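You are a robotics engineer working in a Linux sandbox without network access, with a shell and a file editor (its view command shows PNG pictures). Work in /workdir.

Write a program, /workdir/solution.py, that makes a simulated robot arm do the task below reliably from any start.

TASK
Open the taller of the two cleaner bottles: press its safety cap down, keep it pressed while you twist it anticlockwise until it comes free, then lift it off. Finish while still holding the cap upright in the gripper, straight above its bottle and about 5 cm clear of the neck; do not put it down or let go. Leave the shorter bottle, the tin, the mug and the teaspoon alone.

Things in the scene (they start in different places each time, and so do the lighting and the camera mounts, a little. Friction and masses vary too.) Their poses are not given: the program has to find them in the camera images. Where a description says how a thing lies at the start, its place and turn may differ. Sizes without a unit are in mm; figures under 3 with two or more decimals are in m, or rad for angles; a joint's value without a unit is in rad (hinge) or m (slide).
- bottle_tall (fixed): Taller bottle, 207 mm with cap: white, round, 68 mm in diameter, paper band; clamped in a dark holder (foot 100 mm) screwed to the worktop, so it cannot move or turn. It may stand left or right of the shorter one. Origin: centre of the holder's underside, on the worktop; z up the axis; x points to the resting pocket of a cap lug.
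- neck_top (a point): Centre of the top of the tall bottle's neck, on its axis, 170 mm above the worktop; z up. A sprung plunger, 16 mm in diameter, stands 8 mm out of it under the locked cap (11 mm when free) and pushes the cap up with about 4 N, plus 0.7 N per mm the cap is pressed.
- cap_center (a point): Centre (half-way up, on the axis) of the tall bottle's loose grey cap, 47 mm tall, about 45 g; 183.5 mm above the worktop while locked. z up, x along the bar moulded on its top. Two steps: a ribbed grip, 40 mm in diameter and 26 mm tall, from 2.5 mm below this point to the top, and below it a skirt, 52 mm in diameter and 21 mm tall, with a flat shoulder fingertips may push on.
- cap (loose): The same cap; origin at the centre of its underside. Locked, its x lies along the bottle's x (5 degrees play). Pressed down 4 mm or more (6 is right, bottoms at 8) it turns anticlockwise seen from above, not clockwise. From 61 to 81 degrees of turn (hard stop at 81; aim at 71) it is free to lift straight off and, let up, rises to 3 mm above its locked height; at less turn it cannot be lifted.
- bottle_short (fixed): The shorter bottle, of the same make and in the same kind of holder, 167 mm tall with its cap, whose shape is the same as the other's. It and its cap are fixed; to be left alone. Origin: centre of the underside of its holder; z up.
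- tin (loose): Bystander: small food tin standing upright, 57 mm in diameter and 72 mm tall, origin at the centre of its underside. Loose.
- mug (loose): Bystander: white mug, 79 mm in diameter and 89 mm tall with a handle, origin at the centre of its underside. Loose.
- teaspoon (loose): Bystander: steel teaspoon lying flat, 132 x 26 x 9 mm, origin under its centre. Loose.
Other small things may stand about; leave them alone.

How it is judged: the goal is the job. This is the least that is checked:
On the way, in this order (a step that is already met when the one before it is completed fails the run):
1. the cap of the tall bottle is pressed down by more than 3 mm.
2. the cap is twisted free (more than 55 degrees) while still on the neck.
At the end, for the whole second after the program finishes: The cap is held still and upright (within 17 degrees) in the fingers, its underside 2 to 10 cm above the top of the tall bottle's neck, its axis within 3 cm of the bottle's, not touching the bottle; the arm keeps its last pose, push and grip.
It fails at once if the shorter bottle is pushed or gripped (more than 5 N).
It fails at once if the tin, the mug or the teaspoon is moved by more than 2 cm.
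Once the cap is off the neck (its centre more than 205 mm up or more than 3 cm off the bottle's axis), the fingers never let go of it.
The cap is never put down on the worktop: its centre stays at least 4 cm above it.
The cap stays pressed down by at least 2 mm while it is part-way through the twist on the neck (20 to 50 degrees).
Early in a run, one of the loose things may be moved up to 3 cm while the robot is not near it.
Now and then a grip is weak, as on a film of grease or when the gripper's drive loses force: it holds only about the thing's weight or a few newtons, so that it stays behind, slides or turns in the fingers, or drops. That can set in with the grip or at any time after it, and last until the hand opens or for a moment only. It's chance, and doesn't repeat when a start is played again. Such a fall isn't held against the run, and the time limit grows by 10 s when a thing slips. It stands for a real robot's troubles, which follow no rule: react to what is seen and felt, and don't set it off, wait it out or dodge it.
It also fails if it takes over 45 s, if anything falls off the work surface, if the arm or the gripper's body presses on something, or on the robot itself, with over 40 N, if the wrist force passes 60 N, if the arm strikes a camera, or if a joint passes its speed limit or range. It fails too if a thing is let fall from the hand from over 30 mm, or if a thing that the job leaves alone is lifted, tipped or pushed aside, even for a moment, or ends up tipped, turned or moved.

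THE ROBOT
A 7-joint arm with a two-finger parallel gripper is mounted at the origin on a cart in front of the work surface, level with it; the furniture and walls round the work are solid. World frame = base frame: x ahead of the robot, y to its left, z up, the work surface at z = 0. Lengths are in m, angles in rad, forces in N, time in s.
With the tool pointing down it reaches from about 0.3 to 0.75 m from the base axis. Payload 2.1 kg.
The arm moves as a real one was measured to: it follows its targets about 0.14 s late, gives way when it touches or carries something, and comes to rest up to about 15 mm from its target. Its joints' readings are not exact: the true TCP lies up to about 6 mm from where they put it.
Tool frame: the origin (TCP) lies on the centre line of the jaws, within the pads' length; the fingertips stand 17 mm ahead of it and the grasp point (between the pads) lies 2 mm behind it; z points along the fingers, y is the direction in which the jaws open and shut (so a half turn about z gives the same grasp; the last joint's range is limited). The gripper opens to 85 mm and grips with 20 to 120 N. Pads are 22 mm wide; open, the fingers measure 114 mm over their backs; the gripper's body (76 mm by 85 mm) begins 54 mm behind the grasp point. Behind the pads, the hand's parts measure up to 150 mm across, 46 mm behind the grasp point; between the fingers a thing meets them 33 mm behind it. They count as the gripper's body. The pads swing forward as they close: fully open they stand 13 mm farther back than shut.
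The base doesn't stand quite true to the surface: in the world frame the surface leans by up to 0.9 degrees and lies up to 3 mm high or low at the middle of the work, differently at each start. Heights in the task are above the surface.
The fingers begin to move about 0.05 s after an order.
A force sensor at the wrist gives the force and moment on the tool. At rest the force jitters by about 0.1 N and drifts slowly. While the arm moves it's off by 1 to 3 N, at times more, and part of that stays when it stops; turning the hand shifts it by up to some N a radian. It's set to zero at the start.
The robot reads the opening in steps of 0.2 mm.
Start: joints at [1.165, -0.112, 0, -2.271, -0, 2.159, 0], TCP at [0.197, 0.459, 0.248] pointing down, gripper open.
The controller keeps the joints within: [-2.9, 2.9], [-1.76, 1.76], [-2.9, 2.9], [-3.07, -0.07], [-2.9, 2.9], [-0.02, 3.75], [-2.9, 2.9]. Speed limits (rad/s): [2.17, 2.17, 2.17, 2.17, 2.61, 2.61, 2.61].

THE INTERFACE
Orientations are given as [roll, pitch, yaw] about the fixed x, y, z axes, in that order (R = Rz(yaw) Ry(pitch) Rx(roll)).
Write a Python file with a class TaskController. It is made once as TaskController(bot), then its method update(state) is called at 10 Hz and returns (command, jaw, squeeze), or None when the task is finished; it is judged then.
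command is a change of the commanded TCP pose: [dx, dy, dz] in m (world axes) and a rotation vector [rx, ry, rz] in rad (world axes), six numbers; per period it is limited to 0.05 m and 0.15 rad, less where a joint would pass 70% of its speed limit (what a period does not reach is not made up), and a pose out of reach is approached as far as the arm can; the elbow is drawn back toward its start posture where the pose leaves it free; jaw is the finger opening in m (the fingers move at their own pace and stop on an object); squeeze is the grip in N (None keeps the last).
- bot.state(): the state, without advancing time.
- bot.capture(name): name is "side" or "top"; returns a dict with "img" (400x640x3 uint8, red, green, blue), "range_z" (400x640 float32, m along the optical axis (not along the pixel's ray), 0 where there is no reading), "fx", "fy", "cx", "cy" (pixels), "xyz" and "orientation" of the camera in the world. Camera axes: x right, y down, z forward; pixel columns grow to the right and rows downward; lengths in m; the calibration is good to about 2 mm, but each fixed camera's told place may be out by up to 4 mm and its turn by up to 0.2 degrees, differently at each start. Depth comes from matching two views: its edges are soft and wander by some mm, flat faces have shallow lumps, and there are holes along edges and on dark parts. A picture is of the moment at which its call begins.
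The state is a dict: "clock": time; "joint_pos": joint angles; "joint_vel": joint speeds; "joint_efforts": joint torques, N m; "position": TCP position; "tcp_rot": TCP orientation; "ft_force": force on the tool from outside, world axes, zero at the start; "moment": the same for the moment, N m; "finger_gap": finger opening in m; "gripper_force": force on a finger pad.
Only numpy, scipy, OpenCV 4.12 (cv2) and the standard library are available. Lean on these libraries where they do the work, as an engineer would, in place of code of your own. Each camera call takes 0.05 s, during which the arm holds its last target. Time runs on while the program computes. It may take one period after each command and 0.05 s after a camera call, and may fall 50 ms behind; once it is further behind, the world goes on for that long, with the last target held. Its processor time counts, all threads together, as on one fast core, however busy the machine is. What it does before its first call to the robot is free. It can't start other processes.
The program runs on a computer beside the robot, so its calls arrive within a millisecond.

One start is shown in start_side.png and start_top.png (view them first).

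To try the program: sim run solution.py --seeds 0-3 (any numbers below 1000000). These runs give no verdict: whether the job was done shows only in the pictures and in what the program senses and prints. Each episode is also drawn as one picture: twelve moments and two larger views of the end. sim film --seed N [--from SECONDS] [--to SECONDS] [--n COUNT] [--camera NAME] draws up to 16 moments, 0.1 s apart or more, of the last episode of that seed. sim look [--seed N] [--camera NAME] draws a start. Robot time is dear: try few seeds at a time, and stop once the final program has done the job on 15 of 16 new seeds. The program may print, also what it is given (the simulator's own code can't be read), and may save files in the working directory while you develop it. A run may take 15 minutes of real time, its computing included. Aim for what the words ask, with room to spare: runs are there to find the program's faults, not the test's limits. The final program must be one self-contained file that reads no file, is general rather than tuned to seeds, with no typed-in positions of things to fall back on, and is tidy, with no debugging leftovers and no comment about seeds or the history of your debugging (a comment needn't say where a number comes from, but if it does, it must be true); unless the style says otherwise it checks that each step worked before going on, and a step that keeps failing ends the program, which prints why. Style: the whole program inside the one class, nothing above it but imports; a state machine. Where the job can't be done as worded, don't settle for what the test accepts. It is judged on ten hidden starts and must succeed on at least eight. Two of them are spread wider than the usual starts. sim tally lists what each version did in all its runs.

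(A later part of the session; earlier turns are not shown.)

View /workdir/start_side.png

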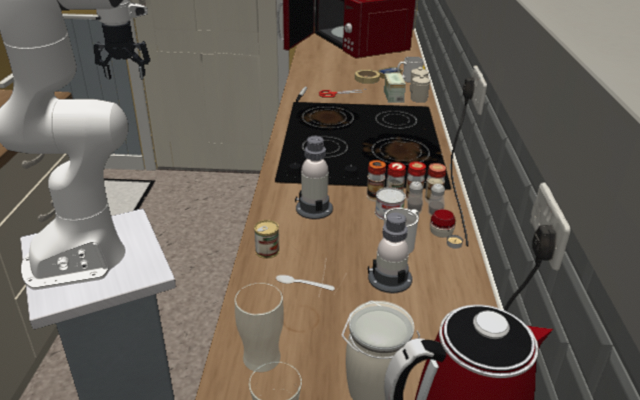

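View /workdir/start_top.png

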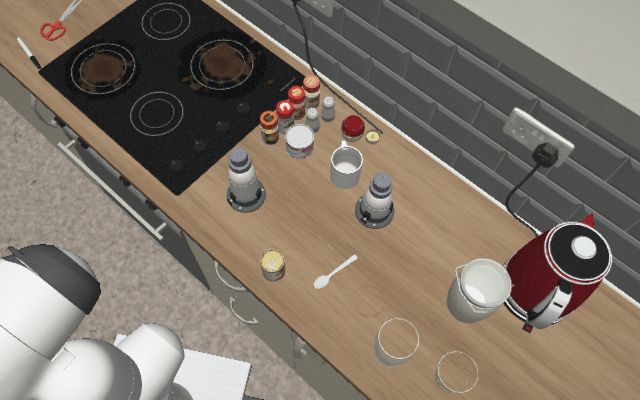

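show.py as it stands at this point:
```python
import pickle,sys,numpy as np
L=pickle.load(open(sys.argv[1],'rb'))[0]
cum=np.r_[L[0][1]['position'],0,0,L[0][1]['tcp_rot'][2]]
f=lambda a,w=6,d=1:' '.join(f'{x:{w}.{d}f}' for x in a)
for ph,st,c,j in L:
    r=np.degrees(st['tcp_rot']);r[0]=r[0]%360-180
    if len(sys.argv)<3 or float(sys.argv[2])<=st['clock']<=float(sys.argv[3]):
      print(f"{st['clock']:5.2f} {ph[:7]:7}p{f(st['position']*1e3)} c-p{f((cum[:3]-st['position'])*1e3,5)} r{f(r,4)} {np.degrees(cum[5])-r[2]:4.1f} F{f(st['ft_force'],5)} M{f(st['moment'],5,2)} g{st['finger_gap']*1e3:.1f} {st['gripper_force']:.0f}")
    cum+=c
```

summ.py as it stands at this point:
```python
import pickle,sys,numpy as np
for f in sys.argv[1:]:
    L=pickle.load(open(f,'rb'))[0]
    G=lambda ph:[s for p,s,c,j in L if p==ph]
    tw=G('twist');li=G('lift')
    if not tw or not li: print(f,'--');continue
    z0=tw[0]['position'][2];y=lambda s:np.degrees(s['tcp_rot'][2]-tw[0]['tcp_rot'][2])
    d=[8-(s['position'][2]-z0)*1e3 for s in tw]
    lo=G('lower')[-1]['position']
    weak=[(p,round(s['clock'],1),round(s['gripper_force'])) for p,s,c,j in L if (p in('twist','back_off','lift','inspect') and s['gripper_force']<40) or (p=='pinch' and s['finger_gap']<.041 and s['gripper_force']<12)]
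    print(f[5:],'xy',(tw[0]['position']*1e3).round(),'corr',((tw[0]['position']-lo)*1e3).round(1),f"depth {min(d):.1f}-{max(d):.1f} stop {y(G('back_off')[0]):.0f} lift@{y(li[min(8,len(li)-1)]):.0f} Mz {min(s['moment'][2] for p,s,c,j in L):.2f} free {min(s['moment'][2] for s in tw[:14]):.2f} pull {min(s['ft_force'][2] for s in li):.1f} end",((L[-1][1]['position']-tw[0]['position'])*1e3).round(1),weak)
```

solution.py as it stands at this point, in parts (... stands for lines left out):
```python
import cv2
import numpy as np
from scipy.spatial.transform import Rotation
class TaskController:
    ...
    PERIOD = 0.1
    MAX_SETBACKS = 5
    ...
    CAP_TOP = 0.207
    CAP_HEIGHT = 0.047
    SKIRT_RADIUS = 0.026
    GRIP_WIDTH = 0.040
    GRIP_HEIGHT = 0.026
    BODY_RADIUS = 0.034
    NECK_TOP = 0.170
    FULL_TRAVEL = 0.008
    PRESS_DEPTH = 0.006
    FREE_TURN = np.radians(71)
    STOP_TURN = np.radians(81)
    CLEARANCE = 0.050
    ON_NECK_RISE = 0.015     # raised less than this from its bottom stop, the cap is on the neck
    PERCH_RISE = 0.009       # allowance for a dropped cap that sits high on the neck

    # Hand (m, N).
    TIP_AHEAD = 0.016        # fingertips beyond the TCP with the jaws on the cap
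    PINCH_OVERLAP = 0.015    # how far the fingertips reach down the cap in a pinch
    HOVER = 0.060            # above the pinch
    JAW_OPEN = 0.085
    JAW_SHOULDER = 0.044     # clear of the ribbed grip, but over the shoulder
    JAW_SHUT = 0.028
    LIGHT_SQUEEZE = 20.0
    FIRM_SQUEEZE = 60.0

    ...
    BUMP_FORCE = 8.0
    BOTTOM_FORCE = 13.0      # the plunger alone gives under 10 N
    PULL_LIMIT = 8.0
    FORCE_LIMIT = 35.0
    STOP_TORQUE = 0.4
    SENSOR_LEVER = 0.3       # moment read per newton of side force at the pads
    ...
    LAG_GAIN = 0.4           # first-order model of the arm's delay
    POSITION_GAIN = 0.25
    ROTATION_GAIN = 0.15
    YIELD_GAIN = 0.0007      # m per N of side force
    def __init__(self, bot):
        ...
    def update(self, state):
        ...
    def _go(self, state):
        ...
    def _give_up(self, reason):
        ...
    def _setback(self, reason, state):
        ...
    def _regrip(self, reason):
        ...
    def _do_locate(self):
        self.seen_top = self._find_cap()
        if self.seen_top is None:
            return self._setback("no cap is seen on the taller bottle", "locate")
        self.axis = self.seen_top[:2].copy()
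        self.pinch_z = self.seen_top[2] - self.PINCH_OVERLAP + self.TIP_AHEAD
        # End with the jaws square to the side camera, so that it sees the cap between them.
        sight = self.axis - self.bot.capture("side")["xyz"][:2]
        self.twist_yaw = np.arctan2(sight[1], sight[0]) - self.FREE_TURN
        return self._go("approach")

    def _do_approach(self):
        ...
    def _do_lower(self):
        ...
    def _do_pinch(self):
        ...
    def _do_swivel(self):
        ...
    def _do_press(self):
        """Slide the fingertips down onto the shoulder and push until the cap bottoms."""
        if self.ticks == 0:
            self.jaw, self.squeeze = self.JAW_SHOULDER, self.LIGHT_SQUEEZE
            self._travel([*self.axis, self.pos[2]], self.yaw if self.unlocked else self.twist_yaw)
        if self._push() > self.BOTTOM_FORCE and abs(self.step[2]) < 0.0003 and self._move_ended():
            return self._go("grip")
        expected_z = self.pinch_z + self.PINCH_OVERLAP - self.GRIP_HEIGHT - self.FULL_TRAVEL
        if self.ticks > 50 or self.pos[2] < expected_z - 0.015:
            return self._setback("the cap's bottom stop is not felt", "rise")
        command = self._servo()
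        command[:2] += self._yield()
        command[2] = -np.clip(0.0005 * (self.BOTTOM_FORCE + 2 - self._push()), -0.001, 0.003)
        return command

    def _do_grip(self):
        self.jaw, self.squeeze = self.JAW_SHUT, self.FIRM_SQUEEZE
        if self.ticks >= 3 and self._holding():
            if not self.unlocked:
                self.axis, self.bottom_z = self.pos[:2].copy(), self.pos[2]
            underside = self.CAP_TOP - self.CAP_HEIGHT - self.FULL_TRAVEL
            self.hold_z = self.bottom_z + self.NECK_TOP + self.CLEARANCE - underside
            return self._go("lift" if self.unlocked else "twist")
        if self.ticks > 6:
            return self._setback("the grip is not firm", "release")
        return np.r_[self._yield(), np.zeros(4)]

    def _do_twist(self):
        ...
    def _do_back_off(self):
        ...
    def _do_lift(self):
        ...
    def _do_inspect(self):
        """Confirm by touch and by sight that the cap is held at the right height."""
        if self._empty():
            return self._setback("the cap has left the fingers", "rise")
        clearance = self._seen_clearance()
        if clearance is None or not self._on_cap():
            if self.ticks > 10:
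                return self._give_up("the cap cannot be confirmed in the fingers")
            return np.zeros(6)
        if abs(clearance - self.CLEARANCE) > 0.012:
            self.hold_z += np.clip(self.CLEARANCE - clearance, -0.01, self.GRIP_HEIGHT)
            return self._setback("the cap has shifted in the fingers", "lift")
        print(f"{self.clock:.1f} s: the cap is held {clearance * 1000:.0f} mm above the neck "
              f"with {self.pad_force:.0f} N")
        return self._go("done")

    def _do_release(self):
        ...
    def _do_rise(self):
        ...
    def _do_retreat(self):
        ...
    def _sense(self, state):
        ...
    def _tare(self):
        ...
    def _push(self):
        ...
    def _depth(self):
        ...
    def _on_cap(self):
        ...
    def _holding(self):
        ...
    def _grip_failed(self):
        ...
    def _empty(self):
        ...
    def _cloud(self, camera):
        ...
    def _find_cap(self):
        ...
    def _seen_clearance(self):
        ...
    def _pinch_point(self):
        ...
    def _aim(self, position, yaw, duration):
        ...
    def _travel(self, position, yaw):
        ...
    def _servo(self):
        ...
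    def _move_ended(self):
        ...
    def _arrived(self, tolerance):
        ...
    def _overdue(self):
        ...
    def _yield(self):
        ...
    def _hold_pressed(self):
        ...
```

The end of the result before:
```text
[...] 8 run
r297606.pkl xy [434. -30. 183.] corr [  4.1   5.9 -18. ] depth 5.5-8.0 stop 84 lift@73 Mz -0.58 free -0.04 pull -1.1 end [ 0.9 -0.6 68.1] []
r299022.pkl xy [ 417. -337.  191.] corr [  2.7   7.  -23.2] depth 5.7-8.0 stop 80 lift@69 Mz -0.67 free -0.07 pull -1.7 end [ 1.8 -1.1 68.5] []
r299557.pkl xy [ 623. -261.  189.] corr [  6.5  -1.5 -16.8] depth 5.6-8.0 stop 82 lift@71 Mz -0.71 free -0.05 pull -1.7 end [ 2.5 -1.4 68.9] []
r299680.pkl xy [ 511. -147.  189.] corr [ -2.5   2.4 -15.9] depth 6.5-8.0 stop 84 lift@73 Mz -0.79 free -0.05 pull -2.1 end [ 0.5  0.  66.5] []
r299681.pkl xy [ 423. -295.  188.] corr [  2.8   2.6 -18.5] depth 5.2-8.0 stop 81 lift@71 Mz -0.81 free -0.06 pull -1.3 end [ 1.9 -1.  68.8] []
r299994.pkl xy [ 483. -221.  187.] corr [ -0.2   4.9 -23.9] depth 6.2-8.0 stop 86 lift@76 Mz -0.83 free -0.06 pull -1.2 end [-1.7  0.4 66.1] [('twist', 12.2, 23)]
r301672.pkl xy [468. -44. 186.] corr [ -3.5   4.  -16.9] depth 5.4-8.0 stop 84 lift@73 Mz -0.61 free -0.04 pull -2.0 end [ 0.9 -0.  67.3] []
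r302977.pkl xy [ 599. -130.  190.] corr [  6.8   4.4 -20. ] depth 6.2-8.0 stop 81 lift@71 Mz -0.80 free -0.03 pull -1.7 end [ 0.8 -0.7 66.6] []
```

```bash
cd /workdir; python3 show.py data/r299994.pkl 8.3 14;python3 show.py data/r299022.pkl 7.9 14
```

```bash
cd /workdir; cp $(ls -t pics/film_*_13.png | head -1) a.png
```

View /workdir/a.png

```text
 8.30 pinch  p 484.3 -226.3  214.1 c-p -8.1   0.3   7.0 r-0.1 -0.1 -5.7 -0.7 F  0.5   2.4   1.1 M 0.61  0.01 -0.02 g51.0 1
 8.40 pinch  p 485.2 -224.8  215.2 c-p -8.8   0.0   5.9 r-0.1 -0.2 -5.6 -0.8 F -1.4   0.7  -0.5 M-0.19  0.67  0.03 g38.5 20
 8.50 pinch  p 484.4 -224.8  215.4 c-p -9.5  -0.7   5.6 r-0.2 -0.2 -5.6 -0.8 F  0.1   1.4   0.7 M 0.29  0.14 -0.00 g38.5 20
 8.60 pinch  p 484.0 -224.7  215.5 c-p -9.3  -0.2   5.5 r-0.2 -0.2 -5.6 -0.8 F  1.7   0.6  -0.2 M 0.09 -0.24  0.00 g38.5 20
 8.70 press  p 484.0 -224.7  215.5 c-p -8.6  -0.2   5.5 r-0.2 -0.2 -5.6 -0.8 F  1.7   0.2   0.1 M 0.04 -0.20 -0.00 g38.5 20
 8.80 press  p 483.7 -224.6  215.2 c-p -7.7  -0.5   2.9 r-0.2 -0.1 -5.6 -0.9 F  0.4   0.8  -0.1 M 0.14  0.02 -0.02 g43.5 0
 8.90 press  p 482.8 -224.1  214.1 c-p -6.6  -0.9   0.9 r-0.1 -0.0 -5.7 -1.0 F  0.5   0.6   0.4 M 0.16 -0.00 -0.02 g44.1 0
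 9.00 press  p 481.6 -223.4  212.7 c-p -4.9  -1.5  -0.6 r-0.0  0.2 -5.9 -1.1 F  0.6   0.9   0.4 M 0.15  0.02 -0.02 g44.1 0
 9.10 press  p 480.6 -222.9  211.0 c-p -3.2  -2.2  -1.9 r-0.0  0.2 -6.1 -1.2 F  0.4   0.1   0.1 M 0.09  0.05 -0.02 g44.1 0
 9.20 press  p 479.8 -222.7  209.1 c-p -1.6  -2.8  -3.0 r-0.0  0.2 -6.4 -1.1 F  0.4   0.5  -0.4 M 0.08  0.06 -0.02 g44.1 0
 9.30 press  p 479.2 -222.7  207.3 c-p  0.0  -3.3  -4.2 r-0.1  0.1 -6.6 -1.0 F  0.4   0.4  -0.2 M 0.09  0.07 -0.02 g44.1 0
 9.40 press  p 479.2 -222.8  205.4 c-p  1.3  -3.7  -5.3 r-0.1  0.0 -6.7 -0.9 F  0.1   1.0   0.4 M 0.18  0.07 -0.02 g44.1 0
 9.50 press  p 479.7 -222.8  203.1 c-p  1.9  -3.9  -6.1 r-0.1 -0.0 -6.7 -0.8 F  0.6   0.5   0.2 M 0.15  0.09 -0.01 g44.1 0
 9.60 press  p 480.6 -222.9  200.4 c-p  2.1  -4.1  -6.3 r-0.1 -0.0 -6.7 -0.8 F  0.5   1.0   1.1 M 0.21  0.08 -0.02 g44.1 0
 9.70 press  p 481.5 -223.0  197.2 c-p  1.9  -4.2  -6.1 r-0.2 -0.0 -6.7 -0.9 F  0.9   0.8   0.9 M 0.23  0.08 -0.01 g44.1 0
 9.80 press  p 482.3 -222.8  194.2 c-p  1.7  -4.4  -6.1 r-0.2  0.0 -6.6 -0.9 F -0.5   1.7   4.9 M 0.41  0.37 -0.02 g44.1 2
 9.90 press  p 482.5 -222.8  193.5 c-p  1.2  -4.2  -8.5 r-0.2  0.0 -6.6 -0.9 F -0.8   2.2   4.6 M 0.54  0.49 -0.00 g44.1 3
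10.00 press  p 482.5 -222.8  193.4 c-p  0.5  -3.6 -11.3 r-0.2 -0.0 -6.6 -0.9 F -1.2   1.8   5.6 M 0.48  0.59 -0.00 g44.1 3
10.10 press  p 482.5 -222.8  192.7 c-p -0.3  -3.1 -13.6 r-0.2 -0.1 -6.6 -0.9 F -1.1   1.8   6.3 M 0.44  0.53 -0.00 g44.1 4
10.20 press  p 482.4 -222.8  191.2 c-p -0.9  -2.8 -15.2 r-0.2 -0.2 -6.6 -1.0 F -0.8   1.9   6.8 M 0.43  0.50  0.01 g44.1 4
10.30 press  p 482.3 -222.7  189.7 c-p -1.5  -2.5 -16.7 r-0.3 -0.3 -6.6 -1.0 F -1.1   1.6   8.0 M 0.43  0.51  0.01 g44.1 4
10.40 press  p 482.2 -222.7  188.4 c-p -2.0  -2.2 -18.3 r-0.3 -0.4 -6.6 -1.0 F -0.9   1.7   9.0 M 0.45  0.51  0.01 g44.1 5
10.50 press  p 482.2 -222.7  187.2 c-p -2.6  -1.9 -20.1 r-0.3 -0.5 -6.6 -1.0 F -0.9   1.5  10.3 M 0.45  0.50  0.01 g44.1 5
10.60 press  p 482.2 -222.7  186.6 c-p -3.1  -1.5 -21.9 r-0.3 -0.6 -6.7 -1.0 F -2.7   2.3  15.1 M 0.80  1.04  0.04 g44.1 8
10.70 grip   p 482.2 -222.7  186.6 c-p -5.0  -0.3 -21.9 r-0.3 -0.6 -6.7 -1.0 F -2.8   2.4  15.1 M 0.75  1.06  0.04 g44.1 8
10.80 grip   p 482.7 -220.8  187.3 c-p -7.9  -0.6 -22.6 r-0.2 -0.6 -6.6 -1.1 F -6.3  -0.5  17.7 M-0.58  2.23  0.19 g38.7 54
10.90 grip   p 482.6 -220.8  187.4 c-p-10.7  -2.2 -22.7 r-0.3 -0.7 -6.5 -1.1 F -1.7   2.5  16.2 M 0.72  0.75  0.04 g38.5 62
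11.00 twist  p 482.5 -220.8  187.4 c-p-12.3  -0.7 -22.7 r-0.3 -0.7 -6.6 -1.1 F -0.9   3.9  16.7 M 1.16  0.56  0.03 g38.5 62
11.10 twist  p 482.5 -220.7  187.4 c-p-13.5   1.8 -21.7 r-0.4 -0.8 -6.4  3.3 F -1.0   1.7  16.3 M 0.56  0.56 -0.05 g38.5 62
11.20 twist  p 482.6 -220.5  187.5 c-p-14.7   2.6 -20.8 r-0.4 -0.9 -4.3  5.8 F  0.7   1.5  15.1 M 0.47  0.27 -0.06 g38.5 62
11.30 twist  p 482.7 -220.0  187.5 c-p-15.3   3.1 -19.9 r-0.6 -1.1 -0.6  6.7 F  0.7   1.6  15.4 M 0.28  0.15 -0.06 g38.5 62
11.40 twist  p 482.6 -219.7  187.6 c-p-15.4   3.2 -19.0 r-0.7 -1.2  3.6  7.1 F  1.2   0.6  14.1 M 0.25  0.03 -0.05 g38.5 62
11.50 twist  p 482.6 -219.3  187.7 c-p-15.4   3.3 -18.1 r-0.8 -1.2  8.1  7.2 F  0.6   1.2  12.4 M 0.22 -0.05 -0.03 g38.5 61
11.60 twist  p 482.5 -219.0  187.7 c-p-15.0   3.3 -17.3 r-0.9 -1.1 12.6  7.2 F  0.7   0.7  12.7 M 0.19 -0.03 -0.04 g38.5 61
11.70 twist  p 482.4 -218.7  187.7 c-p-14.7   3.2 -16.5 r-1.0 -1.1 17.2  7.2 F  0.6  -0.1  12.1 M 0.19  0.01 -0.04 g38.5 61
11.80 twist  p 482.3 -218.4  187.8 c-p-14.6   3.2 -15.7 r-1.1 -1.0 21.8  7.2 F  0.4   1.1  11.9 M 0.17 -0.01 -0.02 g38.5 61
11.90 twist  p 482.3 -218.1  187.8 c-p-14.4   3.2 -14.9 r-1.2 -0.9 26.4  7.2 F  1.0   0.6  11.1 M 0.17 -0.05 -0.02 g38.5 61
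12.00 twist  p 482.1 -218.0  187.9 c-p-13.9   3.2 -14.2 r-1.2 -0.8 31.0  7.2 F  0.9   0.4  10.1 M 0.16  0.01 -0.02 g38.5 61
12.10 twist  p 482.0 -217.8  187.9 c-p-13.7   3.2 -13.4 r-1.3 -0.7 35.6  7.2 F  0.5   0.4  10.7 M 0.15  0.02 -0.02 g38.5 61
12.20 twist  p 481.7 -217.7  187.8 c-p-13.4   3.2 -12.5 r-1.3 -0.6 40.2  7.2 F  0.9   0.5   9.2 M-0.03 -0.05 -0.01 g39.4 23
12.30 press  p 481.4 -217.6  187.6 c-p-12.8   3.0 -11.6 r-1.3 -0.5 44.8  7.1 F  0.2   0.1  10.5 M 0.04  0.05 -0.01 g40.0 6
12.40 press  p 481.2 -217.7  187.7 c-p-12.5   2.9 -13.9 r-1.4 -0.4 48.3  1.8 F  1.8  -0.2   8.5 M-0.09 -0.40  0.03 g43.7 4
12.50 press  p 481.1 -217.9  187.5 c-p-11.2   2.3 -16.8 r-1.4 -0.4 48.7 -3.8 F  2.3   0.2   8.5 M-0.03 -0.40  0.05 g43.9 4
12.60 press  p 480.4 -217.9  187.0 c-p -9.1   1.7 -19.2 r-1.3 -0.4 45.9 -8.5 F  0.3   0.8  10.7 M-0.02 -0.02  0.05 g43.9 6
12.70 press  p 480.1 -218.4  186.9 c-p -8.2   1.4 -21.3 r-1.2 -0.6 40.2 -11.5 F -0.1   0.1  11.9 M 0.03  0.25  0.02 g44.1 6
12.80 press  p 480.0 -218.6  186.9 c-p -8.0   1.0 -22.9 r-1.1 -0.7 32.7 -13.1 F  0.0   1.5  11.6 M 0.00  0.28  0.02 g44.1 6
12.90 press  p 479.9 -218.8  186.8 c-p -7.8   0.4 -24.5 r-1.0 -0.9 24.6 -13.7 F  0.0   0.4  12.4 M-0.01  0.32  0.02 g44.1 6
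13.00 press  p 479.7 -219.1  186.8 c-p -7.5  -0.1 -25.7 r-0.9 -1.0 16.4 -13.0 F  0.4   0.6  13.8 M 0.13  0.31  0.01 g44.1 7
13.10 press  p 479.5 -219.7  186.7 c-p -7.1   0.2 -26.3 r-0.7 -1.1  9.1 -10.9 F -0.3  -0.5  14.9 M 0.27  0.33 -0.00 g44.1 7
13.20 press  p 479.2 -220.2  186.6 c-p -6.8   0.9 -26.3 r-0.6 -1.1  3.4 -7.6 F -0.6   0.6  15.2 M 0.33  0.36 -0.01 g44.1 7
13.30 press  p 479.1 -220.4  186.6 c-p -6.6   1.6 -26.1 r-0.6 -1.2  0.1 -4.8 F  0.3   2.4  15.3 M 0.63  0.13  0.08 g44.1 8
13.40 grip   p 479.1 -220.3  186.6 c-p -5.9   2.8 -26.0 r-0.5 -1.2 -1.5 -3.7 F  1.0   2.5  15.1 M 0.87 -0.08  0.13 g44.1 8
13.50 grip   p 479.8 -219.6  187.3 c-p -6.3   3.9 -26.7 r-0.4 -1.2 -2.3 -2.8 F -2.2   1.9  17.0 M 0.55  0.74 -0.06 g38.7 57
13.60 grip   p 479.8 -219.6  187.4 c-p -8.0   5.0 -26.8 r-0.4 -1.1 -2.8 -2.3 F -0.1   0.7  15.9 M 0.26  0.16  0.01 g38.5 65
13.70 twist  p 479.8 -219.6  187.4 c-p -8.2   5.4 -26.8 r-0.4 -1.1 -3.0 -2.2 F -0.2   0.6  16.3 M 0.22  0.26  0.01 g38.5 65
13.80 twist  p 479.8 -219.6  187.4 c-p -8.7   5.8 -25.8 r-0.4 -1.1 -2.9  2.3 F  0.3   0.4  15.8 M 0.22  0.08 -0.05 g38.5 65
13.90 twist  p 479.9 -219.4  187.4 c-p -8.8   5.9 -24.8 r-0.4 -1.1 -0.8  4.8 F  1.8  -0.1  15.1 M-0.02 -0.21 -0.05 g38.5 64
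14.00 twist  p 480.2 -219.0  187.4 c-p -8.4   5.3 -23.8 r-0.5 -1.1  2.8  5.8 F  1.6  -0.2  14.8 M-0.07 -0.18 -0.04 g38.5 64
 7.90 swivel p 417.6 -343.5  216.5 c-p -6.6  -1.0   2.5 r-0.1 -0.5  3.7 -7.1 F -0.5   0.5  -0.5 M 0.08  0.08 -0.03 g85.1 0
 8.00 swivel p 417.3 -343.5  216.4 c-p -6.3  -1.1   2.1 r-0.1 -0.4 -0.5 -5.3 F -0.5   0.4  -0.1 M 0.08  0.08 -0.03 g85.1 0
 8.10 swivel p 416.9 -343.4  216.3 c-p -6.0  -1.2   1.7 r-0.0 -0.4 -3.3 -3.2 F -0.4   0.1  -1.0 M 0.09  0.09 -0.03 g85.1 0
 8.20 swivel p 416.7 -343.4  216.2 c-p -5.7  -1.4   1.4 r 0.0 -0.3 -4.8 -1.5 F -0.3   0.0   0.3 M 0.08  0.10 -0.02 g85.1 0
 8.30 pinch  p 416.5 -343.3  216.1 c-p -5.4  -1.5   1.1 r 0.1 -0.3 -5.3 -0.9 F -0.6   0.2   0.1 M 0.09  0.09 -0.02 g85.1 0
 8.40 pinch  p 416.4 -343.4  216.1 c-p -5.3  -1.5   1.1 r 0.1 -0.3 -5.4 -0.8 F -0.7   0.5   0.2 M 0.09  0.09 -0.02 g79.5 0
 8.50 pinch  p 416.4 -343.4  216.0 c-p -5.2  -1.5   1.1 r 0.1 -0.3 -5.4 -0.8 F -0.7   0.5  -0.0 M 0.10  0.09 -0.03 g65.8 0
 8.60 pinch  p 416.3 -343.1  216.0 c-p -5.2  -1.7   1.2 r 0.1 -0.3 -5.4 -0.8 F -1.2   2.5   3.8 M 0.74  0.16  0.00 g51.0 1
 8.70 pinch  p 417.0 -341.3  215.7 c-p -6.0  -2.0   1.4 r 0.2 -0.1 -5.4 -0.8 F -0.5  -0.2   3.8 M-0.17  0.17 -0.02 g38.9 20
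 8.80 pinch  p 417.1 -341.4  215.8 c-p -6.2  -2.5   1.3 r 0.1 -0.1 -5.4 -0.8 F -0.7   1.5   4.2 M 0.45  0.12 -0.02 g38.9 20
 8.90 pinch  p 417.1 -341.4  215.8 c-p -6.3  -1.6   1.4 r 0.2 -0.1 -5.4 -0.8 F -0.8   0.9   4.1 M 0.33  0.15 -0.01 g38.9 20
 9.00 press  p 417.1 -341.4  215.8 c-p -6.4  -1.1   1.4 r 0.2 -0.1 -5.4 -0.8 F -0.7   1.2   4.3 M 0.30  0.17 -0.01 g38.9 20
 9.10 press  p 416.9 -341.3  215.6 c-p -6.4  -0.7  -1.4 r 0.2 -0.1 -5.4 -0.8 F -0.4   1.1   0.4 M 0.19  0.07 -0.02 g43.5 0
 9.20 press  p 416.0 -340.5  214.3 c-p -5.3  -1.3  -3.1 r 0.3  0.0 -5.5 -0.9 F -0.6   0.2   0.0 M 0.09  0.06 -0.01 g44.1 0
 9.30 press  p 414.7 -339.2  212.5 c-p -3.6  -2.8  -4.3 r 0.4  0.2 -5.7 -1.0 F -0.6   0.4   0.2 M 0.09  0.07 -0.01 g44.1 0
 9.40 press  p 413.7 -338.1  210.4 c-p -1.8  -4.4  -5.2 r 0.5  0.4 -5.9 -1.1 F -1.0   0.3  -0.3 M 0.09  0.09 -0.02 g44.1 0
 9.50 press  p 413.5 -338.0  208.0 c-p -0.6  -5.4  -5.8 r 0.5  0.5 -6.2 -1.0 F -1.1   0.2   0.1 M 0.09  0.08 -0.02 g44.1 0
 9.60 press  p 414.1 -338.5  205.1 c-p -0.2  -5.7  -6.0 r 0.5  0.5 -6.4 -0.9 F -0.7   1.1   1.2 M 0.25  0.11 -0.02 g44.1 0
 9.70 press  p 415.0 -338.6  202.3 c-p -0.3  -5.9  -6.1 r 0.4  0.5 -6.5 -0.8 F -1.4   1.3   1.1 M 0.32  0.12 -0.01 g44.1 0
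 9.80 press  p 416.0 -338.7  199.4 c-p -0.8  -6.0  -6.2 r 0.4  0.5 -6.5 -0.8 F -0.6   1.3   0.9 M 0.34  0.11 -0.02 g44.1 0
 9.90 press  p 416.8 -338.6  197.3 c-p -1.3  -6.2  -7.1 r 0.3  0.4 -6.5 -0.7 F -2.0   1.8   4.9 M 0.53  0.52 -0.03 g44.1 2
10.00 press  p 417.0 -338.7  196.9 c-p -2.2  -5.8  -9.7 r 0.3  0.4 -6.5 -0.7 F -2.3   2.6   5.3 M 0.70  0.52 -0.04 g44.1 3
10.10 press  p 417.0 -338.6  195.9 c-p -3.1  -5.1 -11.7 r 0.2  0.2 -6.5 -0.7 F -1.9   2.5   5.7 M 0.68  0.48 -0.03 g44.1 3
10.20 press  p 416.8 -338.6  194.3 c-p -3.7  -4.4 -13.1 r 0.1  0.1 -6.5 -0.7 F -2.0   2.3   6.3 M 0.62  0.44 -0.01 g44.1 3
10.30 press  p 416.8 -338.6  192.6 c-p -4.3  -3.9 -14.4 r 0.0 -0.1 -6.5 -0.7 F -2.1   1.9   7.6 M 0.62  0.44 -0.01 g44.1 4
10.40 press  p 416.7 -338.5  191.1 c-p -4.8  -3.4 -16.0 r-0.1 -0.3 -6.5 -0.7 F -2.2   2.3   8.1 M 0.62  0.45 -0.01 g44.1 4
10.50 press  p 416.7 -338.5  190.0 c-p -5.5  -2.9 -17.9 r-0.2 -0.4 -6.5 -0.7 F -4.4   3.9  15.7 M 1.15  1.08  0.02 g44.1 9
10.60 grip   p 416.7 -338.5  190.1 c-p -7.5  -1.1 -17.6 r-0.2 -0.4 -6.5 -0.7 F -4.0   3.7  14.7 M 1.16  1.03  0.00 g44.1 8
10.70 grip   p 417.4 -337.6  190.9 c-p-10.5   0.4 -18.4 r-0.2 -0.5 -6.4 -0.8 F -4.6   1.6  16.2 M 0.46  1.56  0.11 g38.5 54
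10.80 grip   p 417.4 -337.4  191.0 c-p-13.5   1.1 -18.5 r-0.4 -0.6 -6.4 -0.8 F -0.4   2.4  11.9 M 0.72 -0.00 -0.01 g38.5 61
10.90 twist  p 417.4 -337.3  191.0 c-p-13.2   2.5 -18.5 r-0.5 -0.7 -6.4 -0.8 F -1.1   2.4  14.4 M 0.71  0.18  0.01 g38.5 61
11.00 twist  p 417.4 -337.2  191.0 c-p-13.5   3.9 -17.6 r-0.6 -0.8 -6.2  3.6 F -1.0   1.3  13.3 M 0.48  0.21 -0.07 g38.5 61
11.10 twist  p 417.7 -337.0  191.1 c-p-14.0   4.5 -16.7 r-0.9 -0.8 -4.0  6.0 F -0.8  -0.1  12.3 M 0.20  0.12 -0.06 g38.5 61
11.20 twist  p 417.9 -336.8  191.2 c-p-14.3   4.6 -15.8 r-1.0 -0.9 -0.3  6.9 F -0.5   1.3  12.1 M 0.16 -0.03 -0.04 g38.5 61
11.30 twist  p 418.1 -336.7  191.2 c-p-14.2   4.7 -14.9 r-1.2 -1.0  3.9  7.2 F  0.0   0.1  10.6 M 0.14 -0.07 -0.04 g38.5 60
11.40 twist  p 418.2 -336.6  191.2 c-p-13.9   4.7 -14.1 r-1.3 -0.9  8.4  7.3 F  0.4   1.0  10.0 M 0.10 -0.09 -0.03 g38.5 60
11.50 twist  p 418.2 -336.5  191.3 c-p-13.5   4.7 -13.2 r-1.4 -0.8 13.0  7.3 F  0.5   0.5   9.4 M 0.09 -0.07 -0.04 g38.5 60
11.60 twist  p 418.2 -336.5  191.3 c-p-13.1   4.6 -12.4 r-1.4 -0.7 17.6  7.3 F -0.2  -0.2   9.6 M 0.08 -0.08 -0.03 g38.5 60
11.70 twist  p 418.2 -336.4  191.3 c-p-12.7   4.6 -11.6 r-1.5 -0.6 22.2  7.3 F  0.3  -0.2   9.3 M 0.06 -0.06 -0.03 g38.5 60
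11.80 twist  p 418.2 -336.5  191.4 c-p-12.3   4.5 -10.8 r-1.5 -0.5 26.8  7.3 F  0.1   0.4   8.8 M 0.07 -0.05 -0.02 g38.5 60
11.90 twist  p 418.1 -336.5  191.4 c-p-11.9   4.6 -10.0 r-1.6 -0.4 31.4  7.3 F  0.6   0.5   9.4 M 0.04 -0.05 -0.02 g38.5 60
12.00 twist  p 418.0 -336.7  191.6 c-p-11.5   4.6  -9.4 r-1.6 -0.3 36.0  7.2 F -0.6   0.7   8.7 M 0.04 -0.04 -0.03 g38.5 60
12.10 twist  p 417.9 -337.0  191.9 c-p-11.1   4.8  -9.0 r-1.7 -0.2 40.6  7.2 F  0.5   0.5   8.2 M-0.02 -0.08 -0.02 g38.5 60
12.20 twist  p 417.8 -337.2  192.2 c-p-10.6   4.8  -8.8 r-1.7 -0.1 45.2  7.2 F -0.5  -0.3   8.3 M-0.05 -0.10 -0.02 g38.5 60
12.30 twist  p 417.7 -337.5  192.5 c-p-10.0   4.7  -8.7 r-1.7  0.1 49.8  7.2 F  0.3  -0.2   7.8 M-0.09 -0.15 -0.02 g38.5 60
12.40 twist  p 417.6 -337.8  192.7 c-p -9.4   4.6  -8.6 r-1.8  0.2 54.4  7.1 F -0.1  -1.3   8.5 M-0.11 -0.17 -0.02 g38.5 60
12.50 twist  p 417.6 -338.1  192.7 c-p -8.8   4.5  -8.5 r-1.8  0.4 59.0  7.1 F  0.4  -1.4   8.1 M-0.13 -0.23 -0.02 g38.5 60
12.60 twist  p 417.7 -338.5  192.8 c-p -8.1   4.3  -8.5 r-1.8  0.5 63.6  7.1 F -0.4  -1.1   7.4 M-0.14 -0.27 -0.02 g38.5 60
12.70 twist  p 418.0 -338.8  193.0 c-p -7.6   4.1  -8.6 r-1.9  0.7 67.9  5.2 F  2.8  -0.5   6.1 M-0.11 -0.67 -0.04 g38.5 60
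12.80 twist  p 419.0 -338.6  193.3 c-p -6.8   3.5  -8.8 r-2.0  0.8 70.9  4.4 F  1.5  -1.1   6.4 M-0.33 -0.43 -0.12 g38.5 60
12.90 back_ofp 419.2 -338.7  193.3 c-p -5.8   2.6  -9.0 r-2.0  0.9 73.2  4.4 F  2.0  -0.7   4.6 M-0.29 -0.74 -0.57 g38.3 61
13.00 back_ofp 419.3 -338.7  193.4 c-p -3.9   1.7  -9.2 r-2.0  0.9 74.1  0.5 F  2.3  -1.5   3.7 M-0.31 -0.74 -0.67 g38.3 61
13.10 back_ofp 419.3 -338.8  193.4 c-p -1.9   0.8  -9.4 r-2.0  0.9 73.7 -2.3 F  1.7  -0.9   4.1 M-0.18 -0.59 -0.43 g38.3 61
13.20 back_ofp 419.3 -338.8  193.3 c-p -0.3   0.2  -9.6 r-2.0  0.9 72.1 -3.9 F  0.1  -0.5   6.2 M-0.05  0.07 -0.11 g38.3 61
13.30 back_ofp 419.2 -338.8  193.4 c-p -0.3  -0.1  -9.8 r-2.0  0.8 69.9 -4.5 F -1.8   0.2   6.5 M 0.16  0.43 -0.00 g38.3 62
13.40 back_ofp 419.2 -338.8  193.4 c-p -1.0   0.1 -10.0 r-2.1  0.7 67.6 -4.2 F -1.6   0.4   7.6 M 0.14  0.25  0.00 g38.3 62
13.50 back_ofp 419.3 -338.8  193.4 c-p -1.4   0.2 -10.2 r-2.1  0.6 65.6 -3.5 F -0.9   0.3   7.1 M 0.13  0.26  0.01 g38.3 62
13.60 lift   p 419.3 -338.8  193.4 c-p -1.8   0.3 -10.3 r-2.1  0.6 64.0 -2.6 F -0.6   0.3   7.6 M 0.14  0.27 -0.00 g38.3 62
13.70 lift   p 419.3 -338.8  193.4 c-p -2.2   0.4  -9.9 r-2.1  0.5 63.1 -1.7 F -1.1   0.3   7.7 M 0.14  0.26 -0.01 g38.3 62
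13.80 lift   p 419.2 -338.8  193.4 c-p -2.7   0.6  -8.6 r-2.1  0.5 62.8 -1.2 F -0.8   0.1   7.5 M 0.08  0.21 -0.00 g38.3 62
13.90 lift   p 419.2 -338.8  193.8 c-p -3.0   0.6  -7.0 r-2.0  0.5 62.7 -1.0 F -0.2  -0.3   7.1 M 0.04  0.03  0.00 g38.3 62
14.00 lift   p 419.3 -338.8  195.2 c-p -2.9   0.6  -5.3 r-1.9  0.5 62.7 -0.8 F  0.1  -0.2   5.6 M 0.07 -0.13 -0.00 g38.3 62
```

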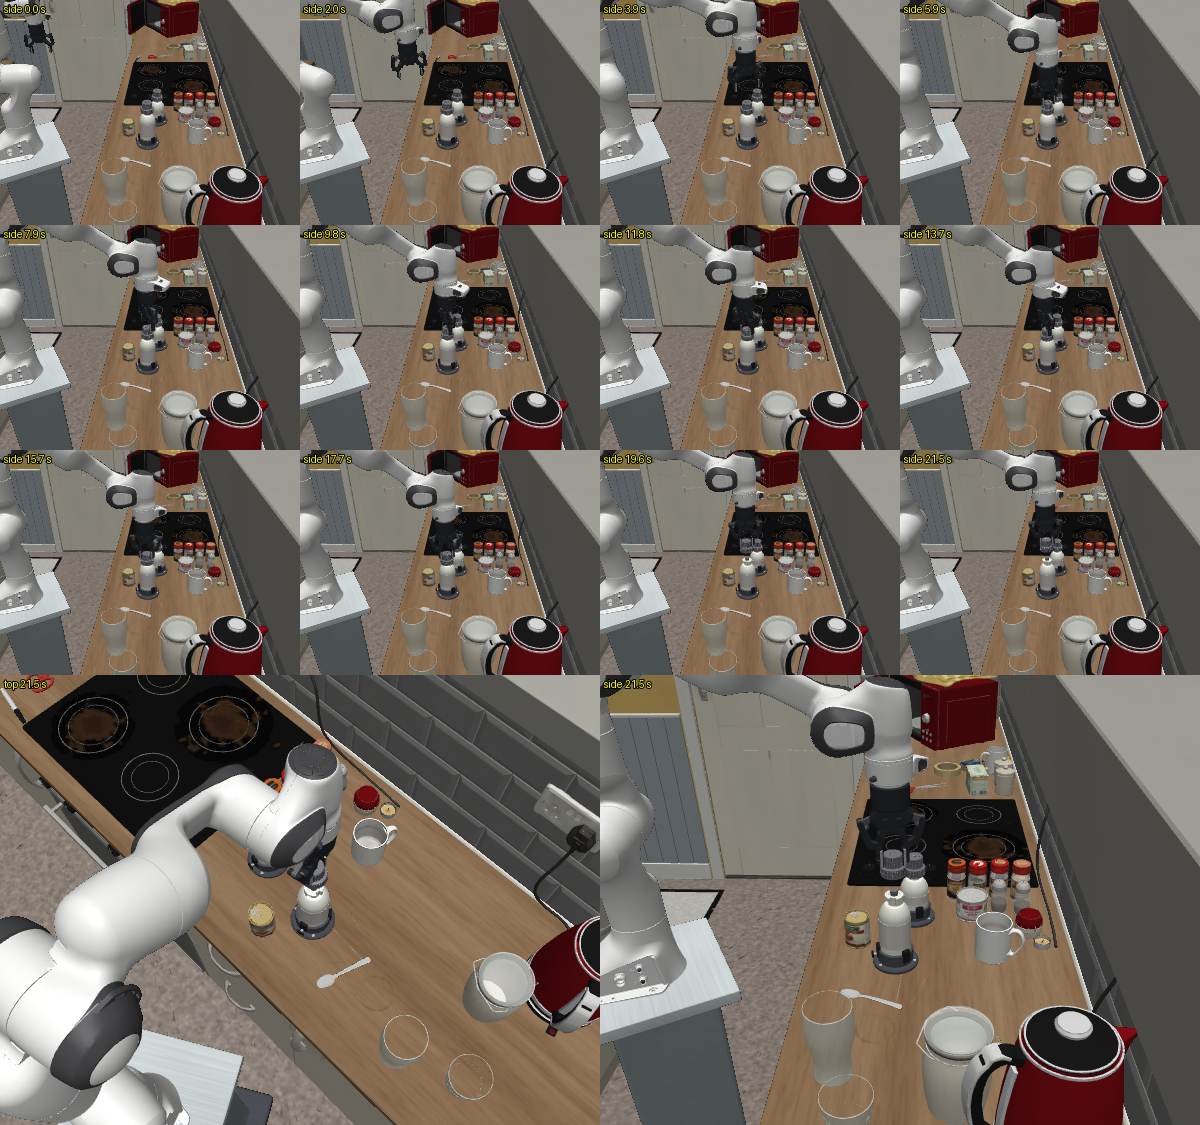

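```bash
cd /workdir; python3 - <<'E'
s=open('solution.py').read()
def rep(a,b):
    global s
    assert s.count(a)==1,a
    s=s.replace(a,b)
rep("TIP_AHEAD = 0.016 ","TIP_AHEAD = 0.015 ")
rep("PINCH_OVERLAP = 0.015 ","PINCH_OVERLAP = 0.016 ")
rep('''        self.pinch_z = self.seen_top[2] - self.PINCH_OVERLAP + self.TIP_AHEAD
''','''        # The camera's height and the bottle's known height are about equally uncertain.
        top_z = (self.seen_top[2] + self.CAP_TOP) / 2
        self.pinch_z = top_z - self.PINCH_OVERLAP + self.TIP_AHEAD
''')
rep('''        expected_z = self.pinch_z + self.PINCH_OVERLAP - self.GRIP_HEIGHT - self.FULL_TRAVEL
        if self.ticks > 50 or self.pos[2] < expected_z - 0.015:
''','''        if self.ticks > 50 or self.pos[2] < self.pinch_z - self.PRESS_STROKE - 0.015:
''')
rep('''    HOVER = 0.060 ''','''    PRESS_STROKE = GRIP_HEIGHT - PINCH_OVERLAP + FULL_TRAVEL    # from the pinch to the bottom stop
    HOVER = 0.060 ''')
rep('''self.pos[:2].copy(), self.pos[2]
''','''self.pos[:2].copy(), self.pos[2]
                self.pinch_z = self.bottom_z + self.PRESS_STROKE
''')
rep('''        if abs(clearance - self.CLEARANCE) > 0.012:
            self.hold_z += np.clip(self.CLEARANCE - clearance, -0.01, self.GRIP_HEIGHT)
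            return self._setback("the cap has shifted in the fingers", "lift")
''','''        if clearance < self.CLEARANCE - 0.010:
            self.hold_z += min(self.CLEARANCE - clearance, self.GRIP_HEIGHT)
            return self._setback("the cap has slid down in the fingers", "lift")
''')
rep("is held {clearance","is held about {clearance")
open('solution.py','w').write(s)
E
cat > inj.txt <<'E'
_B2=TaskController
class TaskController(_B2):
    on=False;done=False;n=0
    def update(s,st):
        if s.on and MODE in('grease','behind'):
            st=dict(st,finger_gap=.0385,gripper_force=62.)
        if MODE=='falsestop' and not s.done and s.state=='twist' and s.turned>.75:
            s.done=True;s.turned_before+=.6;st=dict(st,moment=st['moment']-[0,0,.6])
        return super().update(st)
    def _find_cap(s):
        t=super()._find_cap()
        return t+[.008,-.009,0] if MODE=='offset' else t
    def inject(s,r):
        c,j,q=r
        rise=s.pos[2]-getattr(s,'bottom_z',1)
        if MODE=='grease':
            if not s.done and s.state=='twist' and s.turned>.3:s.on=s.done=True
            if s.on and j>.06:s.on=False
            if s.on and j<.04:j=.042
        if MODE=='behind':
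            if not s.done and s.state=='lift':s.on=s.done=True
            if s.on and rise>.038:s.on=False
            if s.on:j=.042
        if MODE=='drop':
            if not s.done and s.state=='lift' and rise>H:s.done=True;s.n=3
            if s.n:s.n-=1;j=.043
        return c,j,q
E
rm -f data/r*; t(){ (cat solution.py wrap.txt; echo "MODE='$1';H=$3"; cat inj.txt) > dev.py; echo "== $1"; sim run dev.py --seeds $2 | grep -v 'drawn\|printed'; }; t grease 20 0; t behind 21 0; t falsestop 22 0; t offset 23 0; t drop 24-25 .03; t drop 26-27 .06; python3 summ.py data/r*
```

```text
== grease
seed 20: ran (33.25 s)
  peaks (forces smoothed over 0.04 s; joint_speed as a share of its limit): {'wrist_N': 19.34, 'joint_speed': 0.57}
    [0.0 approach] [4.2 lower] [6.9 pinch] [7.6 swivel] [9.7 pinch] [10.4 press] [12.0 grip] [12.3 twist] 15.3 s, twist: the cap slips in the fingers; going to press
    [15.3 press] [17.4 grip] [17.7 twist] 22.4 s, twist: the cap slips in the fingers; going to release
    [22.4 release] [23.1 swivel] [25.5 pinch] [26.2 press] [27.8 grip] [28.1 twist] [28.8 back_off] [29.5 lift] [31.8 inspect] 31.8 s: the cap is held about 54 mm above the neck with 62 N
    [31.8 done]
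    /workdir/data/r299417.pkl
1 run
== behind
seed 21: ran (27.45 s)
  peaks (forces smoothed over 0.04 s; joint_speed as a share of its limit): {'wrist_N': 19.14, 'joint_speed': 0.53}
    [0.0 approach] [3.4 lower] [5.0 pinch] [5.7 swivel] [7.8 pinch] [8.5 press] [10.2 grip] [10.5 twist] [12.5 back_off] [13.2 lift] 14.8 s, lift: the cap has left the fingers; going to rise
    [14.8 rise] [16.0 approach] [16.8 lower] [18.2 pinch] [18.9 swivel] [21.0 pinch] [21.7 press] [23.4 grip] [23.7 lift] [26.0 inspect] 26.0 s: the cap is held about 51 mm above the neck with 61 N
    [26.0 done]
    /workdir/data/r296440.pkl
1 run
== falsestop
seed 22: ran (23.15 s)
  peaks (forces smoothed over 0.04 s; joint_speed as a share of its limit): {'wrist_N': 18.11, 'joint_speed': 0.54}
    [0.0 approach] [3.9 lower] [6.6 pinch] [7.3 swivel] [9.4 pinch] [10.1 press] [11.7 grip] [12.0 twist] [13.3 back_off] [14.0 lift] 14.8 s, lift: the cap is still caught; going to press
    [14.8 press] [16.3 grip] [16.6 twist] [18.7 back_off] [19.4 lift] [21.7 inspect] 21.7 s: the cap is held about 56 mm above the neck with 62 N
    [21.7 done]
    /workdir/data/r298683.pkl
1 run
== offset
seed 23: stopped at 45.00 s: out of time (45.0 s)
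  peaks (forces smoothed over 0.04 s; joint_speed as a share of its limit): {'wrist_N': 22.71, 'joint_speed': 0.53}
    [0.0 approach] [3.3 lower] [4.9 pinch] 7.0 s, pinch: the fingers do not close on the cap; going to rise
    [7.0 rise] [8.2 retreat] [10.7 locate] [10.7 approach] [14.0 lower] [15.6 pinch] 17.7 s, pinch: the fingers do not close on the cap; going to rise
    [17.7 rise] [18.9 retreat] [21.4 locate] [21.4 approach] [24.7 lower] [26.2 pinch] 28.3 s, pinch: the fingers do not close on the cap; going to rise
    [28.3 rise] [29.5 retreat] [32.0 locate] [32.0 approach] [35.3 lower] [36.9 pinch] [37.6 swivel] [39.7 pinch] [40.4 press] [42.0 grip] [42.3 twist] [44.5 back_off] 
1 run
== drop
seed 24: ran (28.05 s)
  peaks (forces smoothed over 0.04 s; joint_speed as a share of its limit): {'wrist_N': 17.26, 'joint_speed': 0.54}
    [0.0 approach] [4.3 lower] [5.6 pinch] [6.3 swivel] [8.5 pinch] [9.2 press] [10.6 grip] [10.9 twist] [13.0 back_off] [13.7 lift] 15.5 s, lift: the cap has left the fingers; going to rise
    [15.5 rise] [16.7 approach] [17.5 lower] [18.8 pinch] [19.5 swivel] [21.6 pinch] [22.3 press] [24.0 grip] [24.3 lift] [26.6 inspect] 26.6 s: the cap is held about 54 mm above the neck with 62 N
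    [26.6 done]
    /workdir/data/r304283.pkl
seed 25: ran (19.6 s)
  peaks (forces smoothed over 0.04 s; joint_speed as a share of its limit): {'wrist_N': 22.12, 'joint_speed': 0.51}
    [0.0 approach] [3.1 lower] [4.3 pinch] [5.0 swivel] [7.1 pinch] [7.8 press] [9.1 grip] [9.4 twist] [11.6 back_off] [12.4 lift] 14.2 s, lift: the cap has left the fingers; going to rise
    [14.2 rise] [15.4 approach] [16.2 lower] [17.7 pinch] 18.2 s, pinch: giving up, the cap has fallen off the bottle
    [18.2 done]
    /workdir/data/r296232.pkl
2 run
== drop
seed 26: ran (19.9 s)
  peaks (forces smoothed over 0.04 s; joint_speed as a share of its limit): {'wrist_N': 17.85, 'joint_speed': 0.53}
    [0.0 approach] [3.2 lower] [4.5 pinch] [5.2 swivel] [7.3 pinch] [8.0 press] [9.6 grip] [9.9 twist] [11.9 back_off] [12.6 lift] 14.8 s, lift: the cap has left the fingers; going to rise
    [14.8 rise] [16.0 approach] [16.8 lower] [18.0 pinch] 18.5 s, pinch: giving up, the cap has fallen off the bottle
    [18.5 done]
    /workdir/data/r297714.pkl
seed 27: ran (21.8 s)
  peaks (forces smoothed over 0.04 s; joint_speed as a share of its limit): {'wrist_N': 20.51, 'joint_speed': 0.53}
    [0.0 approach] [3.4 lower] [6.2 pinch] [6.9 swivel] [9.0 pinch] [9.7 press] [11.3 grip] [11.6 twist] [13.7 back_off] [14.4 lift] 16.7 s, lift: the cap has left the fingers; going to rise
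    [16.7 rise] [17.9 approach] [18.7 lower] [19.9 pinch] 20.4 s, pinch: giving up, the cap has fallen off the bottle
    [20.4 done]
    /workdir/data/r303436.pkl
2 run
r296232.pkl xy [424. -69. 188.] corr [  1.8   0.1 -24.6] depth 5.7-8.0 stop 83 lift@73 Mz -0.71 free -0.05 pull -0.9 end [-0.1 -0.3 26.2] [('lift', 13.8, 0), ('lift', 13.9, 0), ('lift', 14.0, 0), ('lift', 14.1, 0), ('pinch', 18.1, 0)]
r296440.pkl xy [555. -77. 187.] corr [  2.3  -0.4 -25.1] depth 6.9-8.0 stop 80 lift@69 Mz -0.63 free -0.06 pull -2.3 end [ 0.2  0.1 66.7] [('lift', 14.7, 0)]
r297714.pkl xy [496. -64. 184.] corr [  0.7   0.4 -24.6] depth 6.6-8.0 stop 79 lift@69 Mz -0.53 free -0.06 pull -1.7 end [ 0.6 -0.3 24.6] [('lift', 14.4, 0), ('lift', 14.5, 0), ('lift', 14.6, 0), ('lift', 14.7, 0), ('pinch', 18.4, 0)]
data/r298122.pkl --
r298683.pkl xy [ 520. -245.  186.] corr [  1.    7.7 -22.5] depth 6.2-8.1 stop 51 lift@34 Mz -0.60 free -0.04 pull -6.1 end [-0.3  0.4 66.3] []
r299417.pkl xy [ 413. -414.  190.] corr [ -1.    6.  -19.7] depth 6.1-8.8 stop 10 lift@-0 Mz -0.73 free -0.03 pull -1.1 end [-1.3  2.2 66.6] []
r303436.pkl xy [ 434. -310.  188.] corr [  1.   -1.2 -25.1] depth 6.1-8.0 stop 82 lift@71 Mz -0.67 free -0.07 pull -1.5 end [-0.4  0.8 24.5] [('lift', 16.3, 0), ('lift', 16.4, 0), ('lift', 16.5, 0), ('lift', 16.6, 0), ('pinch', 20.3, 0)]
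r304283.pkl xy [ 538. -368.  187.] corr [  2.3  -1.5 -26.1] depth 6.0-8.0 stop 82 lift@71 Mz -0.55 free -0.07 pull -3.0 end [ 0.9 -0.7 67.3] [('lift', 15.1, 0), ('lift', 15.2, 0), ('lift', 15.3, 0), ('lift', 15.4, 0)]
```

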